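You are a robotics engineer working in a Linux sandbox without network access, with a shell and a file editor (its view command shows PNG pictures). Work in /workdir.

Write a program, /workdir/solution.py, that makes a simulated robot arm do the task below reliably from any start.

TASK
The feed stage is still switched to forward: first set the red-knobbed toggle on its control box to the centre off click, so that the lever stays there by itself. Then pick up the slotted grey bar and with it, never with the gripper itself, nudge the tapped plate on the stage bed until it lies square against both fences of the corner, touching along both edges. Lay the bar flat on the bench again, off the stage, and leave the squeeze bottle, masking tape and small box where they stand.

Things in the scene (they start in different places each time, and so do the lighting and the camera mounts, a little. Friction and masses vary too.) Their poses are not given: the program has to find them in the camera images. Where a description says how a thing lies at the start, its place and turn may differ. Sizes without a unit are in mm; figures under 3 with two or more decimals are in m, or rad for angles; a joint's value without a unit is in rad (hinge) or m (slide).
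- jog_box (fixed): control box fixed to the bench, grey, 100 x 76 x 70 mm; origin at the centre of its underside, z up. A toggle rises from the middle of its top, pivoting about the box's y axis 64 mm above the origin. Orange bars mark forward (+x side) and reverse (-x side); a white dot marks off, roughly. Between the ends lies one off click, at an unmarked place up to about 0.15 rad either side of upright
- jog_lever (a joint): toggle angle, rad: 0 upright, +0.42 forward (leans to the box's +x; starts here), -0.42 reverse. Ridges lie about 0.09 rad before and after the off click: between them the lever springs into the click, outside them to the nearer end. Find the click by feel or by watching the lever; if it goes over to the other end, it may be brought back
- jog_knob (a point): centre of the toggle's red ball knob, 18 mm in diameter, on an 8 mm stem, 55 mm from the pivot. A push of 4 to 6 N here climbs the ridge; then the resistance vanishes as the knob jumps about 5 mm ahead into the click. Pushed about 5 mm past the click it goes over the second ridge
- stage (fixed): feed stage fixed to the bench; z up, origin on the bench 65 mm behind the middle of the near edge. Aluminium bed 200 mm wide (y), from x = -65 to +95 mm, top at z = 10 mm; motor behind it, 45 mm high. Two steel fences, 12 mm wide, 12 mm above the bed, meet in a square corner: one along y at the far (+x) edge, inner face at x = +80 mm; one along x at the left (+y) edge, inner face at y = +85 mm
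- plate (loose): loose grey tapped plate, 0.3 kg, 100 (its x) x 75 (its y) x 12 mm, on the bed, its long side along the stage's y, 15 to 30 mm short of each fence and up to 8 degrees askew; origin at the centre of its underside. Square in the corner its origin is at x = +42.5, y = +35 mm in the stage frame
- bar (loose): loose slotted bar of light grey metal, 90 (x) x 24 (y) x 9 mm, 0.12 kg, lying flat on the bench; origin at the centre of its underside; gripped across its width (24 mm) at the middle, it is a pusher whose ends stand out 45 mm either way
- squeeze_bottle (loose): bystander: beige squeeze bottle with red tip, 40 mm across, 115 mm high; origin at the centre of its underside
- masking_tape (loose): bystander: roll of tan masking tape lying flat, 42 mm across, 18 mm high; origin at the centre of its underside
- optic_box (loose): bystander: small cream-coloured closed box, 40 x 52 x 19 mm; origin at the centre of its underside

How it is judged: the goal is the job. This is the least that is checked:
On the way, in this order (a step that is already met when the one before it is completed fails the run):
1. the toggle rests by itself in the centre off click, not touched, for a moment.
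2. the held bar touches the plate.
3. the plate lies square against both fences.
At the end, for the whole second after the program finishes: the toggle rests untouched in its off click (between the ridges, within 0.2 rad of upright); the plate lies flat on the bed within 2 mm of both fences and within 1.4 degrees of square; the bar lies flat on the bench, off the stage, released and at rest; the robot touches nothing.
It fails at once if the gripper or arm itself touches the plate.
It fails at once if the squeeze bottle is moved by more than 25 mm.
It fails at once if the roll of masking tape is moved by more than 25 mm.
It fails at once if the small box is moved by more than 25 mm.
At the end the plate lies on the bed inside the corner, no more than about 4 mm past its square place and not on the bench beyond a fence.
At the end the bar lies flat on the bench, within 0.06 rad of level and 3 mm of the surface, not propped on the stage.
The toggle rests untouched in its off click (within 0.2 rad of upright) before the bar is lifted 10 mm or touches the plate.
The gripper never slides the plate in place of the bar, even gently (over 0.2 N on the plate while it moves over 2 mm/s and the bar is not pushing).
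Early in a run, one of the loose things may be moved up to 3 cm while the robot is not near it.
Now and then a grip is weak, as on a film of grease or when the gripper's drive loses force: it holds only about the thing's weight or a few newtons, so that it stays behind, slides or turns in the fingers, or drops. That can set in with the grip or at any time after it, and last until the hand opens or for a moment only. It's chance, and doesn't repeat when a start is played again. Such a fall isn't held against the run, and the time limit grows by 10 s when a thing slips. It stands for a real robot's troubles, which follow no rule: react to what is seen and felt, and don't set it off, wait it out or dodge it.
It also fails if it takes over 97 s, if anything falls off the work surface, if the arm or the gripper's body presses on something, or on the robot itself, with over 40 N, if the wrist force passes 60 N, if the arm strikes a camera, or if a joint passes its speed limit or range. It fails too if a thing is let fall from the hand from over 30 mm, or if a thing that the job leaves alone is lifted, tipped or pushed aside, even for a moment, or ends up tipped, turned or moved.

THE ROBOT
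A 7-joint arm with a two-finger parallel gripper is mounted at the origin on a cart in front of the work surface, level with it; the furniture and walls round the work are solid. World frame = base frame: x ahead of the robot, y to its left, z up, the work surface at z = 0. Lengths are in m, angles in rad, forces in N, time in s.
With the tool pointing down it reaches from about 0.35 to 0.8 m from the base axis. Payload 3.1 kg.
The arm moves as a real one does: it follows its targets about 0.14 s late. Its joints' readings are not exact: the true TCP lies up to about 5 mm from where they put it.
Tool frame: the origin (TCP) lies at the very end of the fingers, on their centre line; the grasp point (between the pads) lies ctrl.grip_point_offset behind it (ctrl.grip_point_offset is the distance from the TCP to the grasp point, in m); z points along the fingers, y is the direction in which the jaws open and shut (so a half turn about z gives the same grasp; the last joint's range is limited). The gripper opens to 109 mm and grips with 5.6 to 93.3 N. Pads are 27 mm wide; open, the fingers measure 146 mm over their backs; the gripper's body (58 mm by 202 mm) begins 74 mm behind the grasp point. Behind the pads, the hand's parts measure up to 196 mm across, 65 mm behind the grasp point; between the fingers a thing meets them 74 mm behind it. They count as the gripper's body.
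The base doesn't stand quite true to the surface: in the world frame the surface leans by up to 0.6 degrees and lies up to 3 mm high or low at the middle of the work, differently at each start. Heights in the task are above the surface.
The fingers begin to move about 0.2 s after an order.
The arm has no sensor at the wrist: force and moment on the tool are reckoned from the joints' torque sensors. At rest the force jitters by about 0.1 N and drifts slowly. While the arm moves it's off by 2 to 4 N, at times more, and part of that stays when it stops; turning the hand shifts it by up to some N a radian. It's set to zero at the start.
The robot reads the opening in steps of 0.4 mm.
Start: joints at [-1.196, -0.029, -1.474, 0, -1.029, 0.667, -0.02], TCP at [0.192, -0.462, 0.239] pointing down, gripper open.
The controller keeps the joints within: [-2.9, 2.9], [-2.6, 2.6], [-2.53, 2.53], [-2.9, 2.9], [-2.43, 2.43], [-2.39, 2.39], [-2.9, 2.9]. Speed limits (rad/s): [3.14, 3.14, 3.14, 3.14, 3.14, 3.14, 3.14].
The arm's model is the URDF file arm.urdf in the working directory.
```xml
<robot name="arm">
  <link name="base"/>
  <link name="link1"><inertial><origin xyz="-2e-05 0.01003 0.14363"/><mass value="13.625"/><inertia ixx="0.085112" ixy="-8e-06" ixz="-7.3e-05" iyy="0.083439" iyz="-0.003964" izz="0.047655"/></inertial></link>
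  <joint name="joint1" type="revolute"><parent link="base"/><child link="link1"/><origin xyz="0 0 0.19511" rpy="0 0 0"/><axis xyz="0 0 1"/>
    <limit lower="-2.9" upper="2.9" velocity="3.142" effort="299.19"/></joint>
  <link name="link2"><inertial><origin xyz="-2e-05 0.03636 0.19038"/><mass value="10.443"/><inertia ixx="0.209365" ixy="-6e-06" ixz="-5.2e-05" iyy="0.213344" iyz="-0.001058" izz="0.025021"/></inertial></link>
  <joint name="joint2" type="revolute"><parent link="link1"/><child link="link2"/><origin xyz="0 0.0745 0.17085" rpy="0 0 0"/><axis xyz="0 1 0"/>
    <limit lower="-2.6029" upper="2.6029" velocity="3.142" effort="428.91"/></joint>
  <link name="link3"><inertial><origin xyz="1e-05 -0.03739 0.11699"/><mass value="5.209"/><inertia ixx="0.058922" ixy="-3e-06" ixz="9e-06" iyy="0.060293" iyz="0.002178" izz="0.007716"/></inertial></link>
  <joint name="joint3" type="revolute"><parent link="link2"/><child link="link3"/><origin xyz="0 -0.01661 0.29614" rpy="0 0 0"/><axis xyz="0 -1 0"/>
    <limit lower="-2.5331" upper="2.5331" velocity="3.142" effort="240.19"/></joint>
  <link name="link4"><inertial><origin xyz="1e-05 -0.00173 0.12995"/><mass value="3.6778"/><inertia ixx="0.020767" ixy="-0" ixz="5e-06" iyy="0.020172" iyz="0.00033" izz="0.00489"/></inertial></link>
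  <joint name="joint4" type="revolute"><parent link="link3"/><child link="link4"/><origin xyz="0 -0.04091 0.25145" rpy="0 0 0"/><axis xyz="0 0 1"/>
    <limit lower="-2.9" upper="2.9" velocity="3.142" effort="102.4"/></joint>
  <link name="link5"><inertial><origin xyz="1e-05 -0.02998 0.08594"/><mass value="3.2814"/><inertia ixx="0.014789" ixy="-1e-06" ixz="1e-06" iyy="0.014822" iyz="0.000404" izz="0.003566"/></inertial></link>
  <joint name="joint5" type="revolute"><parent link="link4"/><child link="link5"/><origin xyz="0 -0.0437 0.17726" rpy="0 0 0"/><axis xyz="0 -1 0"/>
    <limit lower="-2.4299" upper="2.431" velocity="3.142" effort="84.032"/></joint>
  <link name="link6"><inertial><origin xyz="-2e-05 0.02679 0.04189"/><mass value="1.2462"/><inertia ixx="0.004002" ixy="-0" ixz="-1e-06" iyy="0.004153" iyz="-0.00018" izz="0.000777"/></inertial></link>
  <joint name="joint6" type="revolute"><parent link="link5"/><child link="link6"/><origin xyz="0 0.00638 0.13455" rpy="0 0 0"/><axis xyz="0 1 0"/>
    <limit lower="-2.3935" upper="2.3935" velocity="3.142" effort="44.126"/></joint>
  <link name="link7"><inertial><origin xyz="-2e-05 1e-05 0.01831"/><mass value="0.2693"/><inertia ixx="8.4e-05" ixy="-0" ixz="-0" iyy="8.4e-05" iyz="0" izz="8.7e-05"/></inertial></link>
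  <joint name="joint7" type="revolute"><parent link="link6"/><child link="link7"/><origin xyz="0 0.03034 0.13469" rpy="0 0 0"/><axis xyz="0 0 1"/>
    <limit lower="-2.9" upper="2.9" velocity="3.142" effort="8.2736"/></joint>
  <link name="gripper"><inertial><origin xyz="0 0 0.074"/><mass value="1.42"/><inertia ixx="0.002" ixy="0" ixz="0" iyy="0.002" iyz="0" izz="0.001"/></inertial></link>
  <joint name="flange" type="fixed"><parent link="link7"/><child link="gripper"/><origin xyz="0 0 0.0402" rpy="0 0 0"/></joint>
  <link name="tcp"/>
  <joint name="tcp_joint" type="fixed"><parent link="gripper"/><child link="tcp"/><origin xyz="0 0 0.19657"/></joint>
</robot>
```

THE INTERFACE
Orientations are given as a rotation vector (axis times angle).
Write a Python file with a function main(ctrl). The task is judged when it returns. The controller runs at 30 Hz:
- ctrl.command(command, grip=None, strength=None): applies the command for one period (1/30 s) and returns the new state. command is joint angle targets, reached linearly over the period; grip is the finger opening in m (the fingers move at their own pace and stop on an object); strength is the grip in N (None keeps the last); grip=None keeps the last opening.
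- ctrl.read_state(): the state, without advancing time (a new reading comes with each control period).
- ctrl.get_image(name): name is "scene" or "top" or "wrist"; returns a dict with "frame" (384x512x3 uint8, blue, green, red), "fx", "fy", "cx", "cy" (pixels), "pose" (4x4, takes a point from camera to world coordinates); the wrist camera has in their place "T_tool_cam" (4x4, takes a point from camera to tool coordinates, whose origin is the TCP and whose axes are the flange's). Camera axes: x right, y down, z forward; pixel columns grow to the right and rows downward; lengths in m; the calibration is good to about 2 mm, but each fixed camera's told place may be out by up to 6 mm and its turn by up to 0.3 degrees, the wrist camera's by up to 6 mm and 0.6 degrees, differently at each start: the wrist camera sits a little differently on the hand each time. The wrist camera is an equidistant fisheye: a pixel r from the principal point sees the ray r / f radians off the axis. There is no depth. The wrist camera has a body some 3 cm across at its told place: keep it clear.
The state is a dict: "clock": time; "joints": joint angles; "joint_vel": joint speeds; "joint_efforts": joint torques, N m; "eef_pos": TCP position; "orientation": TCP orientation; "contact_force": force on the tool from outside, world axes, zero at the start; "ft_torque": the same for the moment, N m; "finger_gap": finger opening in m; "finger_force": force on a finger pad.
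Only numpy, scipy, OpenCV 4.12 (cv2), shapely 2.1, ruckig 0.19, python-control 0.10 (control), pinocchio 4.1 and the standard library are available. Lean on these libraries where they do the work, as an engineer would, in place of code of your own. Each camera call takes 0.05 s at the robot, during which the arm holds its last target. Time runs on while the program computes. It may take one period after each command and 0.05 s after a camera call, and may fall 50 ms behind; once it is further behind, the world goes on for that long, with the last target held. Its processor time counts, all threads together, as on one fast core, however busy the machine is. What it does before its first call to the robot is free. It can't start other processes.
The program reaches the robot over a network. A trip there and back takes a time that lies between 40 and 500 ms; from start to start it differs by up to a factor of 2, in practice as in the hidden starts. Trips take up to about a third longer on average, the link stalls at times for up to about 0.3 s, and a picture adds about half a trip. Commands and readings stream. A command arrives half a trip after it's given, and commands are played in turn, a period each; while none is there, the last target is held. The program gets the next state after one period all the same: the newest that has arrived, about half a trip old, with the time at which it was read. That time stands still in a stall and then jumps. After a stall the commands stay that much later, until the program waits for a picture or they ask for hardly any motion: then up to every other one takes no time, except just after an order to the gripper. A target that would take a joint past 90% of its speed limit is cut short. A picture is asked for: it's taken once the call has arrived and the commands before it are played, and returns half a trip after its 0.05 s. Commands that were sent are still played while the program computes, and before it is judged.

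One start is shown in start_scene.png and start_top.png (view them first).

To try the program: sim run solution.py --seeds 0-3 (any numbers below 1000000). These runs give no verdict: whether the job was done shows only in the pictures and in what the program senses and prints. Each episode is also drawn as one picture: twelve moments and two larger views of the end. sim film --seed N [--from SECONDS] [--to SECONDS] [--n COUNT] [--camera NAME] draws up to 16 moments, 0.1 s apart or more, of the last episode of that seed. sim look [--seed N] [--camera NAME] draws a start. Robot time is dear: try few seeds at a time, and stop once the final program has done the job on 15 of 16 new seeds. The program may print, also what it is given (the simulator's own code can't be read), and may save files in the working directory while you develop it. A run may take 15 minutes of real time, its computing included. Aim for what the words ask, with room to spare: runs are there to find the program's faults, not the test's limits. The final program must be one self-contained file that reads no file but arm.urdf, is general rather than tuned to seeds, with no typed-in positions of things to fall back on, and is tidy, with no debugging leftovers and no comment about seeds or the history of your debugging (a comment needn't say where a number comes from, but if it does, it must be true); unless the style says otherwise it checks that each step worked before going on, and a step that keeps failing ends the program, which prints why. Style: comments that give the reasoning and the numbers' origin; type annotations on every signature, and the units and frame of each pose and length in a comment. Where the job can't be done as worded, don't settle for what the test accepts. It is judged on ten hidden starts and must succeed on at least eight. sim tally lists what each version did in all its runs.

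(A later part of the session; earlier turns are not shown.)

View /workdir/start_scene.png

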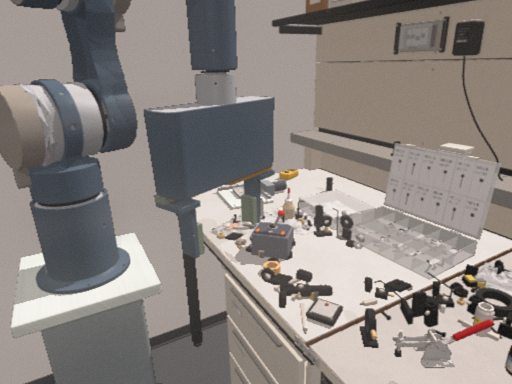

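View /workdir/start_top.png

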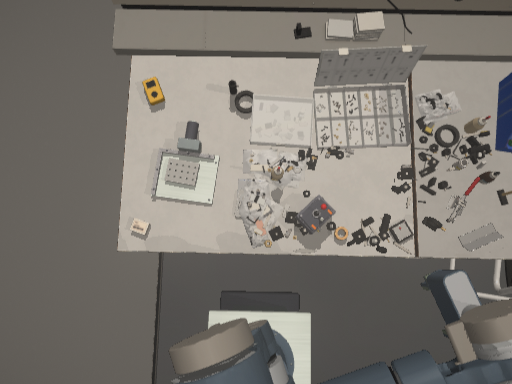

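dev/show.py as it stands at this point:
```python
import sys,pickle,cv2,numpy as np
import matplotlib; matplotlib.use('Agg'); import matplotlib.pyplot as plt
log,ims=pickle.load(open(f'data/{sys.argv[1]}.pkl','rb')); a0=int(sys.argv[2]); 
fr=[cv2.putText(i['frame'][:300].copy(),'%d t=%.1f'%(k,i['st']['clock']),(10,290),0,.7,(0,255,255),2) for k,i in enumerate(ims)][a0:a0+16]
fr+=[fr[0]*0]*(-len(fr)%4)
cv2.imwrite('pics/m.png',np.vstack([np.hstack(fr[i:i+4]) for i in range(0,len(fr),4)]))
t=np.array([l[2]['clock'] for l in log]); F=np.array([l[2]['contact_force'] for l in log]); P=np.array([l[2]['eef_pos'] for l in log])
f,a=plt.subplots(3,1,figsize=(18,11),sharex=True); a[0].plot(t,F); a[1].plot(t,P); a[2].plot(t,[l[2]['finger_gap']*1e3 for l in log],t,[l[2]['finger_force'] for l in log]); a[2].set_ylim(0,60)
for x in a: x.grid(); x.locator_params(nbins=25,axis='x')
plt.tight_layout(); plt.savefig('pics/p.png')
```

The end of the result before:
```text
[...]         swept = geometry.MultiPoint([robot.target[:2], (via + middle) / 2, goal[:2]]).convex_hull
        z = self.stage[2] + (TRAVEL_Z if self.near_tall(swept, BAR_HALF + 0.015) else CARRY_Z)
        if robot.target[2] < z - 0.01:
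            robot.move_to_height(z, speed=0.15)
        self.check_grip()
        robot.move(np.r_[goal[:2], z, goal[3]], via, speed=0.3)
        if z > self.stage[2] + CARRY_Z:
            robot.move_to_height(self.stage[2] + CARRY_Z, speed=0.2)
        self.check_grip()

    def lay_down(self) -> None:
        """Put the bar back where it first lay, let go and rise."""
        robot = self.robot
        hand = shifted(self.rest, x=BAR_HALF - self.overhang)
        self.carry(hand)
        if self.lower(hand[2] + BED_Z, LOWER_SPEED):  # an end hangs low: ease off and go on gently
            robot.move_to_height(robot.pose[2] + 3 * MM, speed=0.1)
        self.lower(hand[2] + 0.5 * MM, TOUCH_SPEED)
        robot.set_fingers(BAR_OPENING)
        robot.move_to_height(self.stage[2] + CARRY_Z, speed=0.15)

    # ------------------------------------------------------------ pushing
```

```bash
cd /workdir && sim run solution.py --seeds 116-119 2>&1 | tee dev/final5.txt
```

```text
seed 116: ran (47.7 s, 1.84 s of it while the program computed)
  peaks (forces smoothed over 0.04 s; joint_speed as a share of its limit): {'wrist_N': 10.86, 'joint_speed': 0.55}
  printed:
    toggle off at +0.14 rad
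    done: the plate is -0.1 and 0.1 mm from the fences, the bar on the bench
seed 117: ran (51.08 s, 2.0 s of it while the program computed)
  peaks (forces smoothed over 0.04 s; joint_speed as a share of its limit): {'wrist_N': 12.31, 'joint_speed': 0.77}
  printed:
    toggle off at +0.11 rad
    done: the plate is 0.0 and -0.0 mm from the fences, the bar on the bench
seed 118: ran (50.38 s, 2.17 s of it while the program computed)
  peaks (forces smoothed over 0.04 s; joint_speed as a share of its limit): {'wrist_N': 10.03, 'joint_speed': 0.57}
  printed:
    toggle off at -0.01 rad
    done: the plate is 0.3 and -0.2 mm from the fences, the bar on the bench
seed 119: ran (53.79 s, 2.81 s of it while the program computed)
  peaks (forces smoothed over 0.04 s; joint_speed as a share of its limit): {'wrist_N': 7.99, 'joint_speed': 0.54}
  printed:
    toggle off at +0.06 rad
    done: the plate is 0.3 and 0.1 mm from the fences, the bar on the bench
seed 116 drawn, picture: /workdir/pics/film_62_116.png
seed 117 drawn, picture: /workdir/pics/film_62_117.png
seed 118 drawn, picture: /workdir/pics/film_62_118.png
seed 119 drawn, picture: /workdir/pics/film_62_119.png
4 run
```

```bash
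cd /workdir && sim run solution.py --seeds 120-123 2>&1 | tee dev/final6.txt
```

```text
seed 120: ran (49.52 s, 1.97 s of it while the program computed)
  peaks (forces smoothed over 0.04 s; joint_speed as a share of its limit): {'wrist_N': 9.95, 'joint_speed': 0.54}
  printed:
    toggle off at -0.07 rad
    done: the plate is -0.1 and 0.0 mm from the fences, the bar on the bench
seed 121: ran (48.16 s, 2.08 s of it while the program computed)
  peaks (forces smoothed over 0.04 s; joint_speed as a share of its limit): {'wrist_N': 11.16, 'joint_speed': 0.55}
  printed:
    toggle off at -0.01 rad
    done: the plate is 0.1 and -0.2 mm from the fences, the bar on the bench
seed 122: ran (49.63 s, 2.04 s of it while the program computed)
  peaks (forces smoothed over 0.04 s; joint_speed as a share of its limit): {'wrist_N': 9.42, 'joint_speed': 0.54}
  printed:
    toggle off at -0.09 rad
    done: the plate is 0.2 and -0.2 mm from the fences, the bar on the bench
seed 123: ran (52.05 s, 3.04 s of it while the program computed)
  peaks (forces smoothed over 0.04 s; joint_speed as a share of its limit): {'wrist_N': 10.81, 'joint_speed': 0.56}
  printed:
    toggle off at -0.06 rad
    done: the plate is -0.0 and -0.1 mm from the fences, the bar on the bench
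seed 120 drawn, picture: /workdir/pics/film_66_120.png
seed 121 drawn, picture: /workdir/pics/film_66_121.png
seed 122 drawn, picture: /workdir/pics/film_66_122.png
seed 123 drawn, picture: /workdir/pics/film_66_123.png
4 run
```

```bash
cd /workdir && sim run solution.py --seeds 124-127 2>&1 | tee dev/final7.txt
```

```text
seed 124: ran (49.87 s, 1.99 s of it while the program computed)
  peaks (forces smoothed over 0.04 s; joint_speed as a share of its limit): {'wrist_N': 10.22, 'joint_speed': 0.6}
  printed:
    toggle off at -0.06 rad
    done: the plate is -0.1 and 0.2 mm from the fences, the bar on the bench
seed 125: ran (51.78 s, 2.89 s of it while the program computed)
  peaks (forces smoothed over 0.04 s; joint_speed as a share of its limit): {'wrist_N': 12.1, 'joint_speed': 0.6}
  printed:
    toggle off at +0.09 rad
    done: the plate is 0.2 and 0.2 mm from the fences, the bar on the bench
seed 126: ran (53.78 s, 3.12 s of it while the program computed)
  peaks (forces smoothed over 0.04 s; joint_speed as a share of its limit): {'wrist_N': 10.97, 'joint_speed': 0.56}
  printed:
    toggle off at +0.03 rad
    done: the plate is 0.1 and -0.3 mm from the fences, the bar on the bench
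seed 127: ran (48.98 s, 2.24 s of it while the program computed)
  peaks (forces smoothed over 0.04 s; joint_speed as a share of its limit): {'wrist_N': 12.51, 'joint_speed': 0.56}
  printed:
    toggle off at -0.01 rad
    done: the plate is 0.1 and 0.2 mm from the fences, the bar on the bench
seed 124 drawn, picture: /workdir/pics/film_70_124.png
seed 125 drawn, picture: /workdir/pics/film_70_125.png
seed 126 drawn, picture: /workdir/pics/film_70_126.png
seed 127 drawn, picture: /workdir/pics/film_70_127.png
4 run
```

```bash
cd /workdir && sim run solution.py --seeds 128-131 2>&1 | tee dev/final8.txt; sim tally | tail -9
```

```text
seed 128: ran (51.68 s, 2.79 s of it while the program computed)
  peaks (forces smoothed over 0.04 s; joint_speed as a share of its limit): {'wrist_N': 10.68, 'joint_speed': 0.54}
  printed:
    toggle off at +0.06 rad
    done: the plate is 0.2 and -0.1 mm from the fences, the bar on the bench
seed 129: ran (47.4 s, 2.05 s of it while the program computed)
  peaks (forces smoothed over 0.04 s; joint_speed as a share of its limit): {'wrist_N': 11.91, 'joint_speed': 0.54}
  printed:
    toggle off at +0.05 rad
    done: the plate is -0.0 and 0.0 mm from the fences, the bar on the bench
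seed 130: ran (52.02 s, 2.64 s of it while the program computed)
  peaks (forces smoothed over 0.04 s; joint_speed as a share of its limit): {'wrist_N': 8.88, 'joint_speed': 0.53}
  printed:
    toggle off at -0.07 rad
    done: the plate is 0.0 and -0.2 mm from the fences, the bar on the bench
seed 131: ran (49.53 s, 2.22 s of it while the program computed)
  peaks (forces smoothed over 0.04 s; joint_speed as a share of its limit): {'wrist_N': 10.56, 'joint_speed': 0.55}
  printed:
    toggle off at -0.09 rad
    done: the plate is -0.0 and -0.1 mm from the fences, the bar on the bench
seed 128 drawn, picture: /workdir/pics/film_74_128.png
seed 129 drawn, picture: /workdir/pics/film_74_129.png
seed 130 drawn, picture: /workdir/pics/film_74_130.png
seed 131 drawn, picture: /workdir/pics/film_74_131.png
4 run
version 17, solution.py: 8 runs, on seeds 100-107; peak wrist force 14 N, highest fall 1 mm, largest shift of a thing to be left alone 0 mm
version 18, dev/try.py: 1 runs, on seeds 106; peak wrist force 10 N, highest fall 18 mm, largest shift of a thing to be left alone 0 mm
version 19, dev/try.py: 1 runs, on seeds 106; peak wrist force 10 N, highest fall 0 mm, largest shift of a thing to be left alone 0 mm
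version 20, dev/try.py: 1 runs, on seeds 106; peak wrist force 15 N, highest fall 0 mm, largest shift of a thing to be left alone 0 mm
version 21, dev/try.py: 2 runs, on seeds 15,30; peak wrist force 10 N, highest fall 0 mm, largest shift of a thing to be left alone 4 mm
version 22, dev/try.py: 1 runs, on seeds 15; peak wrist force 10 N, highest fall 0 mm, largest shift of a thing to be left alone 0 mm
version 23, solution.py: 8 runs, on seeds 108-115; peak wrist force 14 N, highest fall 0 mm, largest shift of a thing to be left alone 0 mm
version 24, dev/try.py: 1 runs, on seeds 112; peak wrist force 13 N, highest fall 0 mm, largest shift of a thing to be left alone 0 mm
version 25, solution.py as it stands: 16 runs, on seeds 116-131; peak wrist force 12 N, highest fall 0 mm, largest shift of a thing to be left alone 0 mm
```

```bash
cd /workdir && python - <<'EOF'
import cv2,glob,numpy as np
T=[]
for n in range(116,132):
    f=sorted(glob.glob(f'pics/film_*_{n}.png'))[-1]; im=cv2.imread(f)
    top=cv2.resize(im[775:995,735:1075],None,fx=1.4,fy=1.4,interpolation=cv2.INTER_CUBIC)
    w=cv2.resize(im[715:975,150:450],(178,154),interpolation=cv2.INTER_AREA)
    t=np.zeros((308,654,3),np.uint8); t[:,:476]=top; t[:154,476:]=w
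    cv2.putText(t,str(n),(490,230),0,1,(0,255,255),2); T.append(t)
cv2.imwrite('pics/m.png',np.vstack([np.hstack(T[i:i+2]) for i in range(0,8,2)]))
cv2.imwrite('pics/m2.png',np.vstack([np.hstack(T[i:i+2]) for i in range(8,16,2)]))
EOF
python - <<'EOF'
import ast,re
src=open('/workdir/solution.py').read(); t=ast.parse(src); names=set()
for n in ast.walk(t):
    if isinstance(n,(ast.FunctionDef,ast.ClassDef)): names.add(n.name)
    if isinstance(n,ast.FunctionDef):
        if n.returns is None: print('no return ann',n.name)
        for a in n.args.args:
            if a.annotation is None and a.arg!='self': print('no ann',n.name,a.arg)
for n in t.body:
    if isinstance(n,ast.Assign):
        names|={x.id for x in ast.walk(n.targets[0]) if isinstance(x,ast.Name)}
print('unused',[n for n in names if len(re.findall(r'\b'+n+r'\b',src))<2]); print(re.findall(r'.*(?:seed|open\(|pickle|print\().*',src))
EOF
```

View /workdir/pics/m.png

View /workdir/pics/m2.png

```text
unused ['main']
['def footprint(pose: Array, half_x: float, half_y: float) -> geometry.Polygon:', '    return footprint(hand, PAD_HALF, opening / 2 + FINGER_THICKNESS)', '        return any(shape.distance(thing) <= margin for thing in things + [footprint(self.box, *BOX_HALF)])', '                print(f"toggle off at {angle:+.2f} rad")', '        return footprint(shifted(self.stage, *BED_CENTRE), *BED_HALF)', '        parts = [footprint(shifted(self.stage, x, y), *half) for x, y, *half in STAGE_PARTS]', '        return geometry.GeometryCollection(parts + [footprint(self.plate, *PLATE_HALF)])', '        return 0.7 * BED_Z if self.bed.intersects(footprint(bar, BAR_HALF - 5 * MM, 0.008)) else 0.0', '                        and not self.near_tall(footprint(hand, *BODY_HALF), 0.0)):', '                or footprint(bar + drag, BAR_HALF, BAR_WIDTH / 2).intersects(self.raised)', '                or any(self.near_tall(footprint(at, *BODY_HALF), 0.0) for at in (hand, hand + drag))):', '            room = self.bed.distance(fingertips(hand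, BAR_OPENING) | footprint(bar, BAR_HALF, BAR_WIDTH / 2))', '        plate = footprint(relative(self.push_frame(axis), self.plate), *PLATE_HALF)', '            body = footprint(shifted(hand, x=(self.grip_depth + BODY_DEPTH) * np.sin(pitch)), *BODY_HALF)', '            print(f"{slip}: it fell on its way back")', '                print(f"{slip}: it will be gripped afresh")', '                print(f"done: the plate is {far:.1f} and {left:.1f} mm from the fences, the bar on the bench")', '        print(f"stopped: {failure}")']
```

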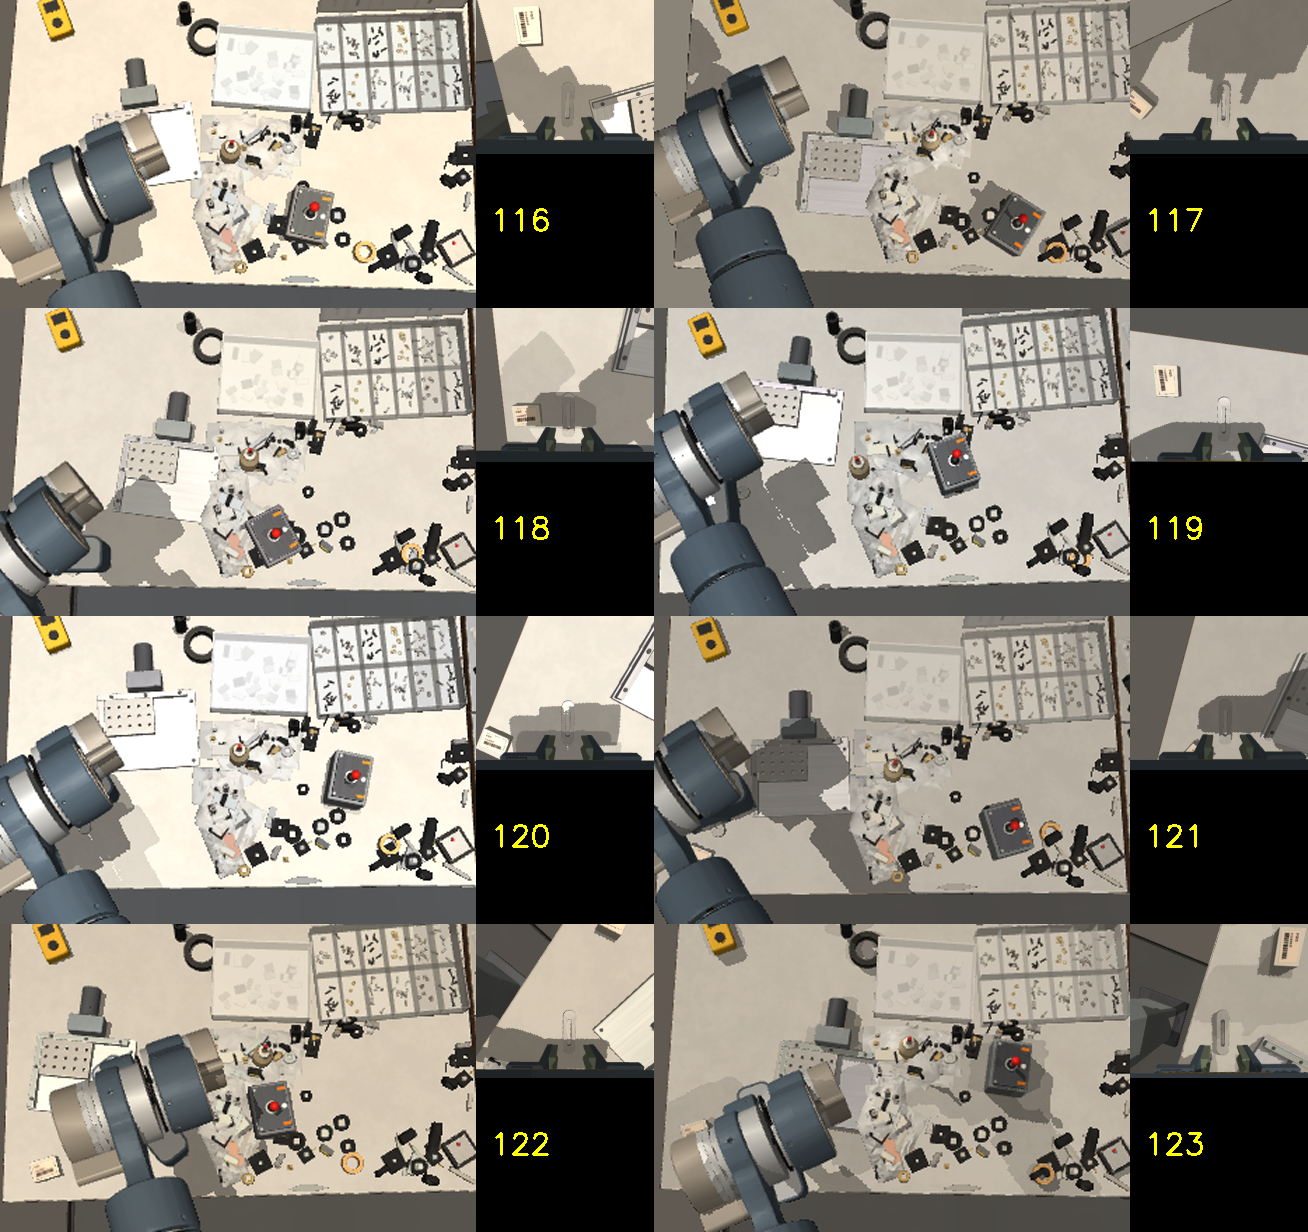

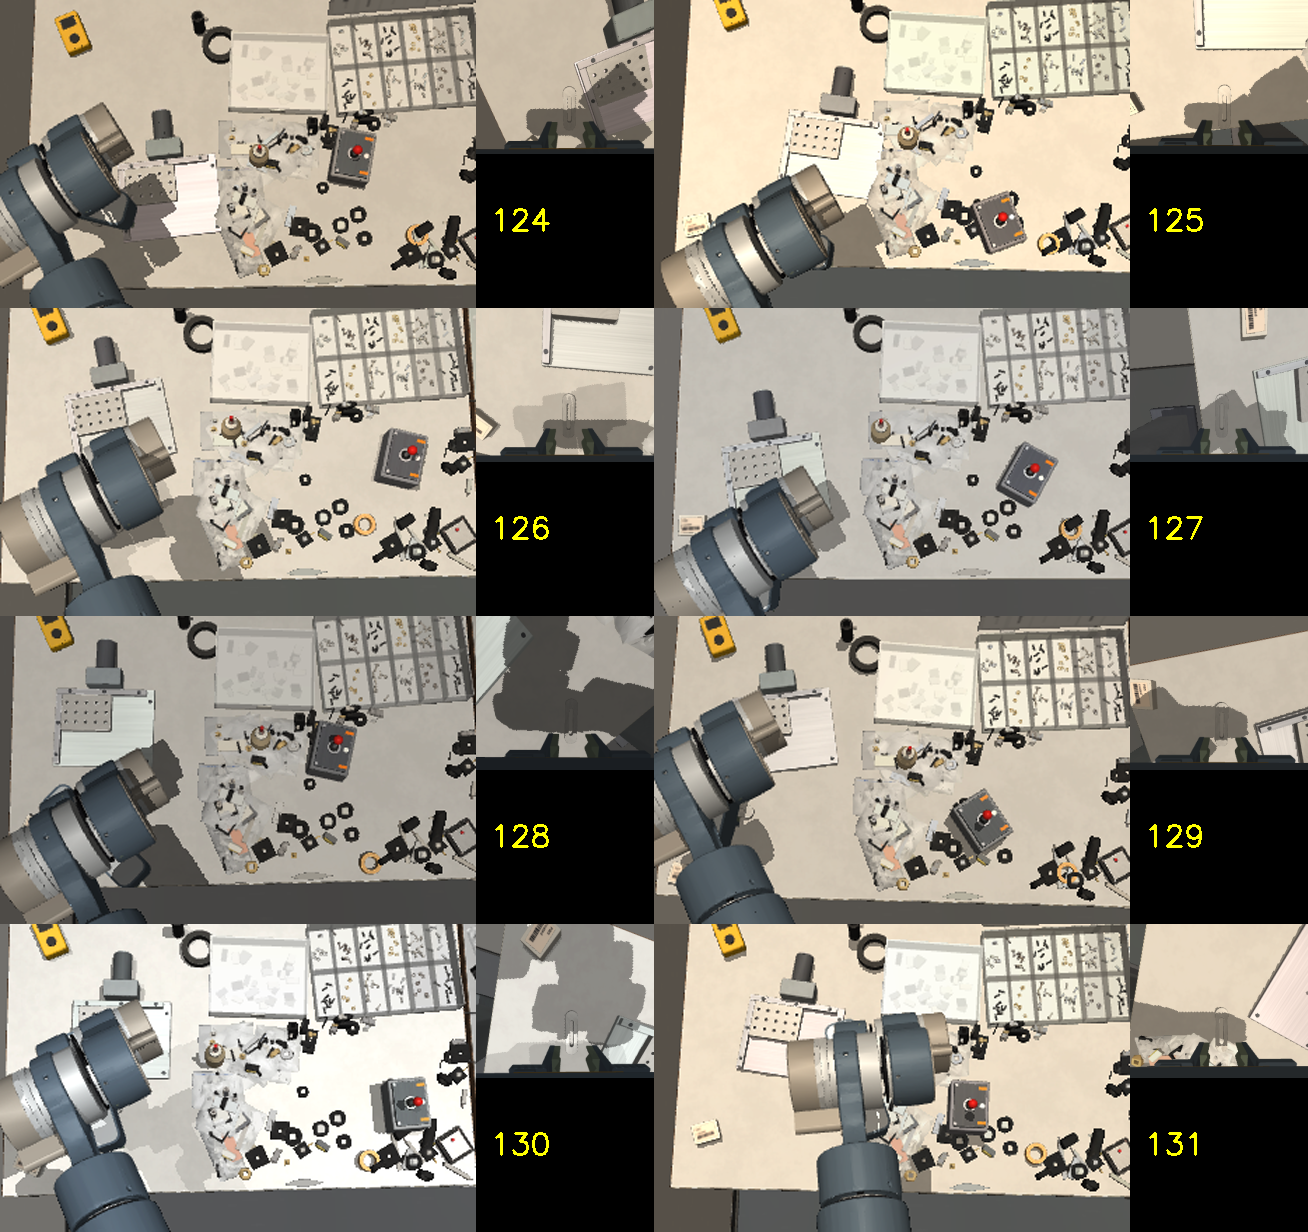

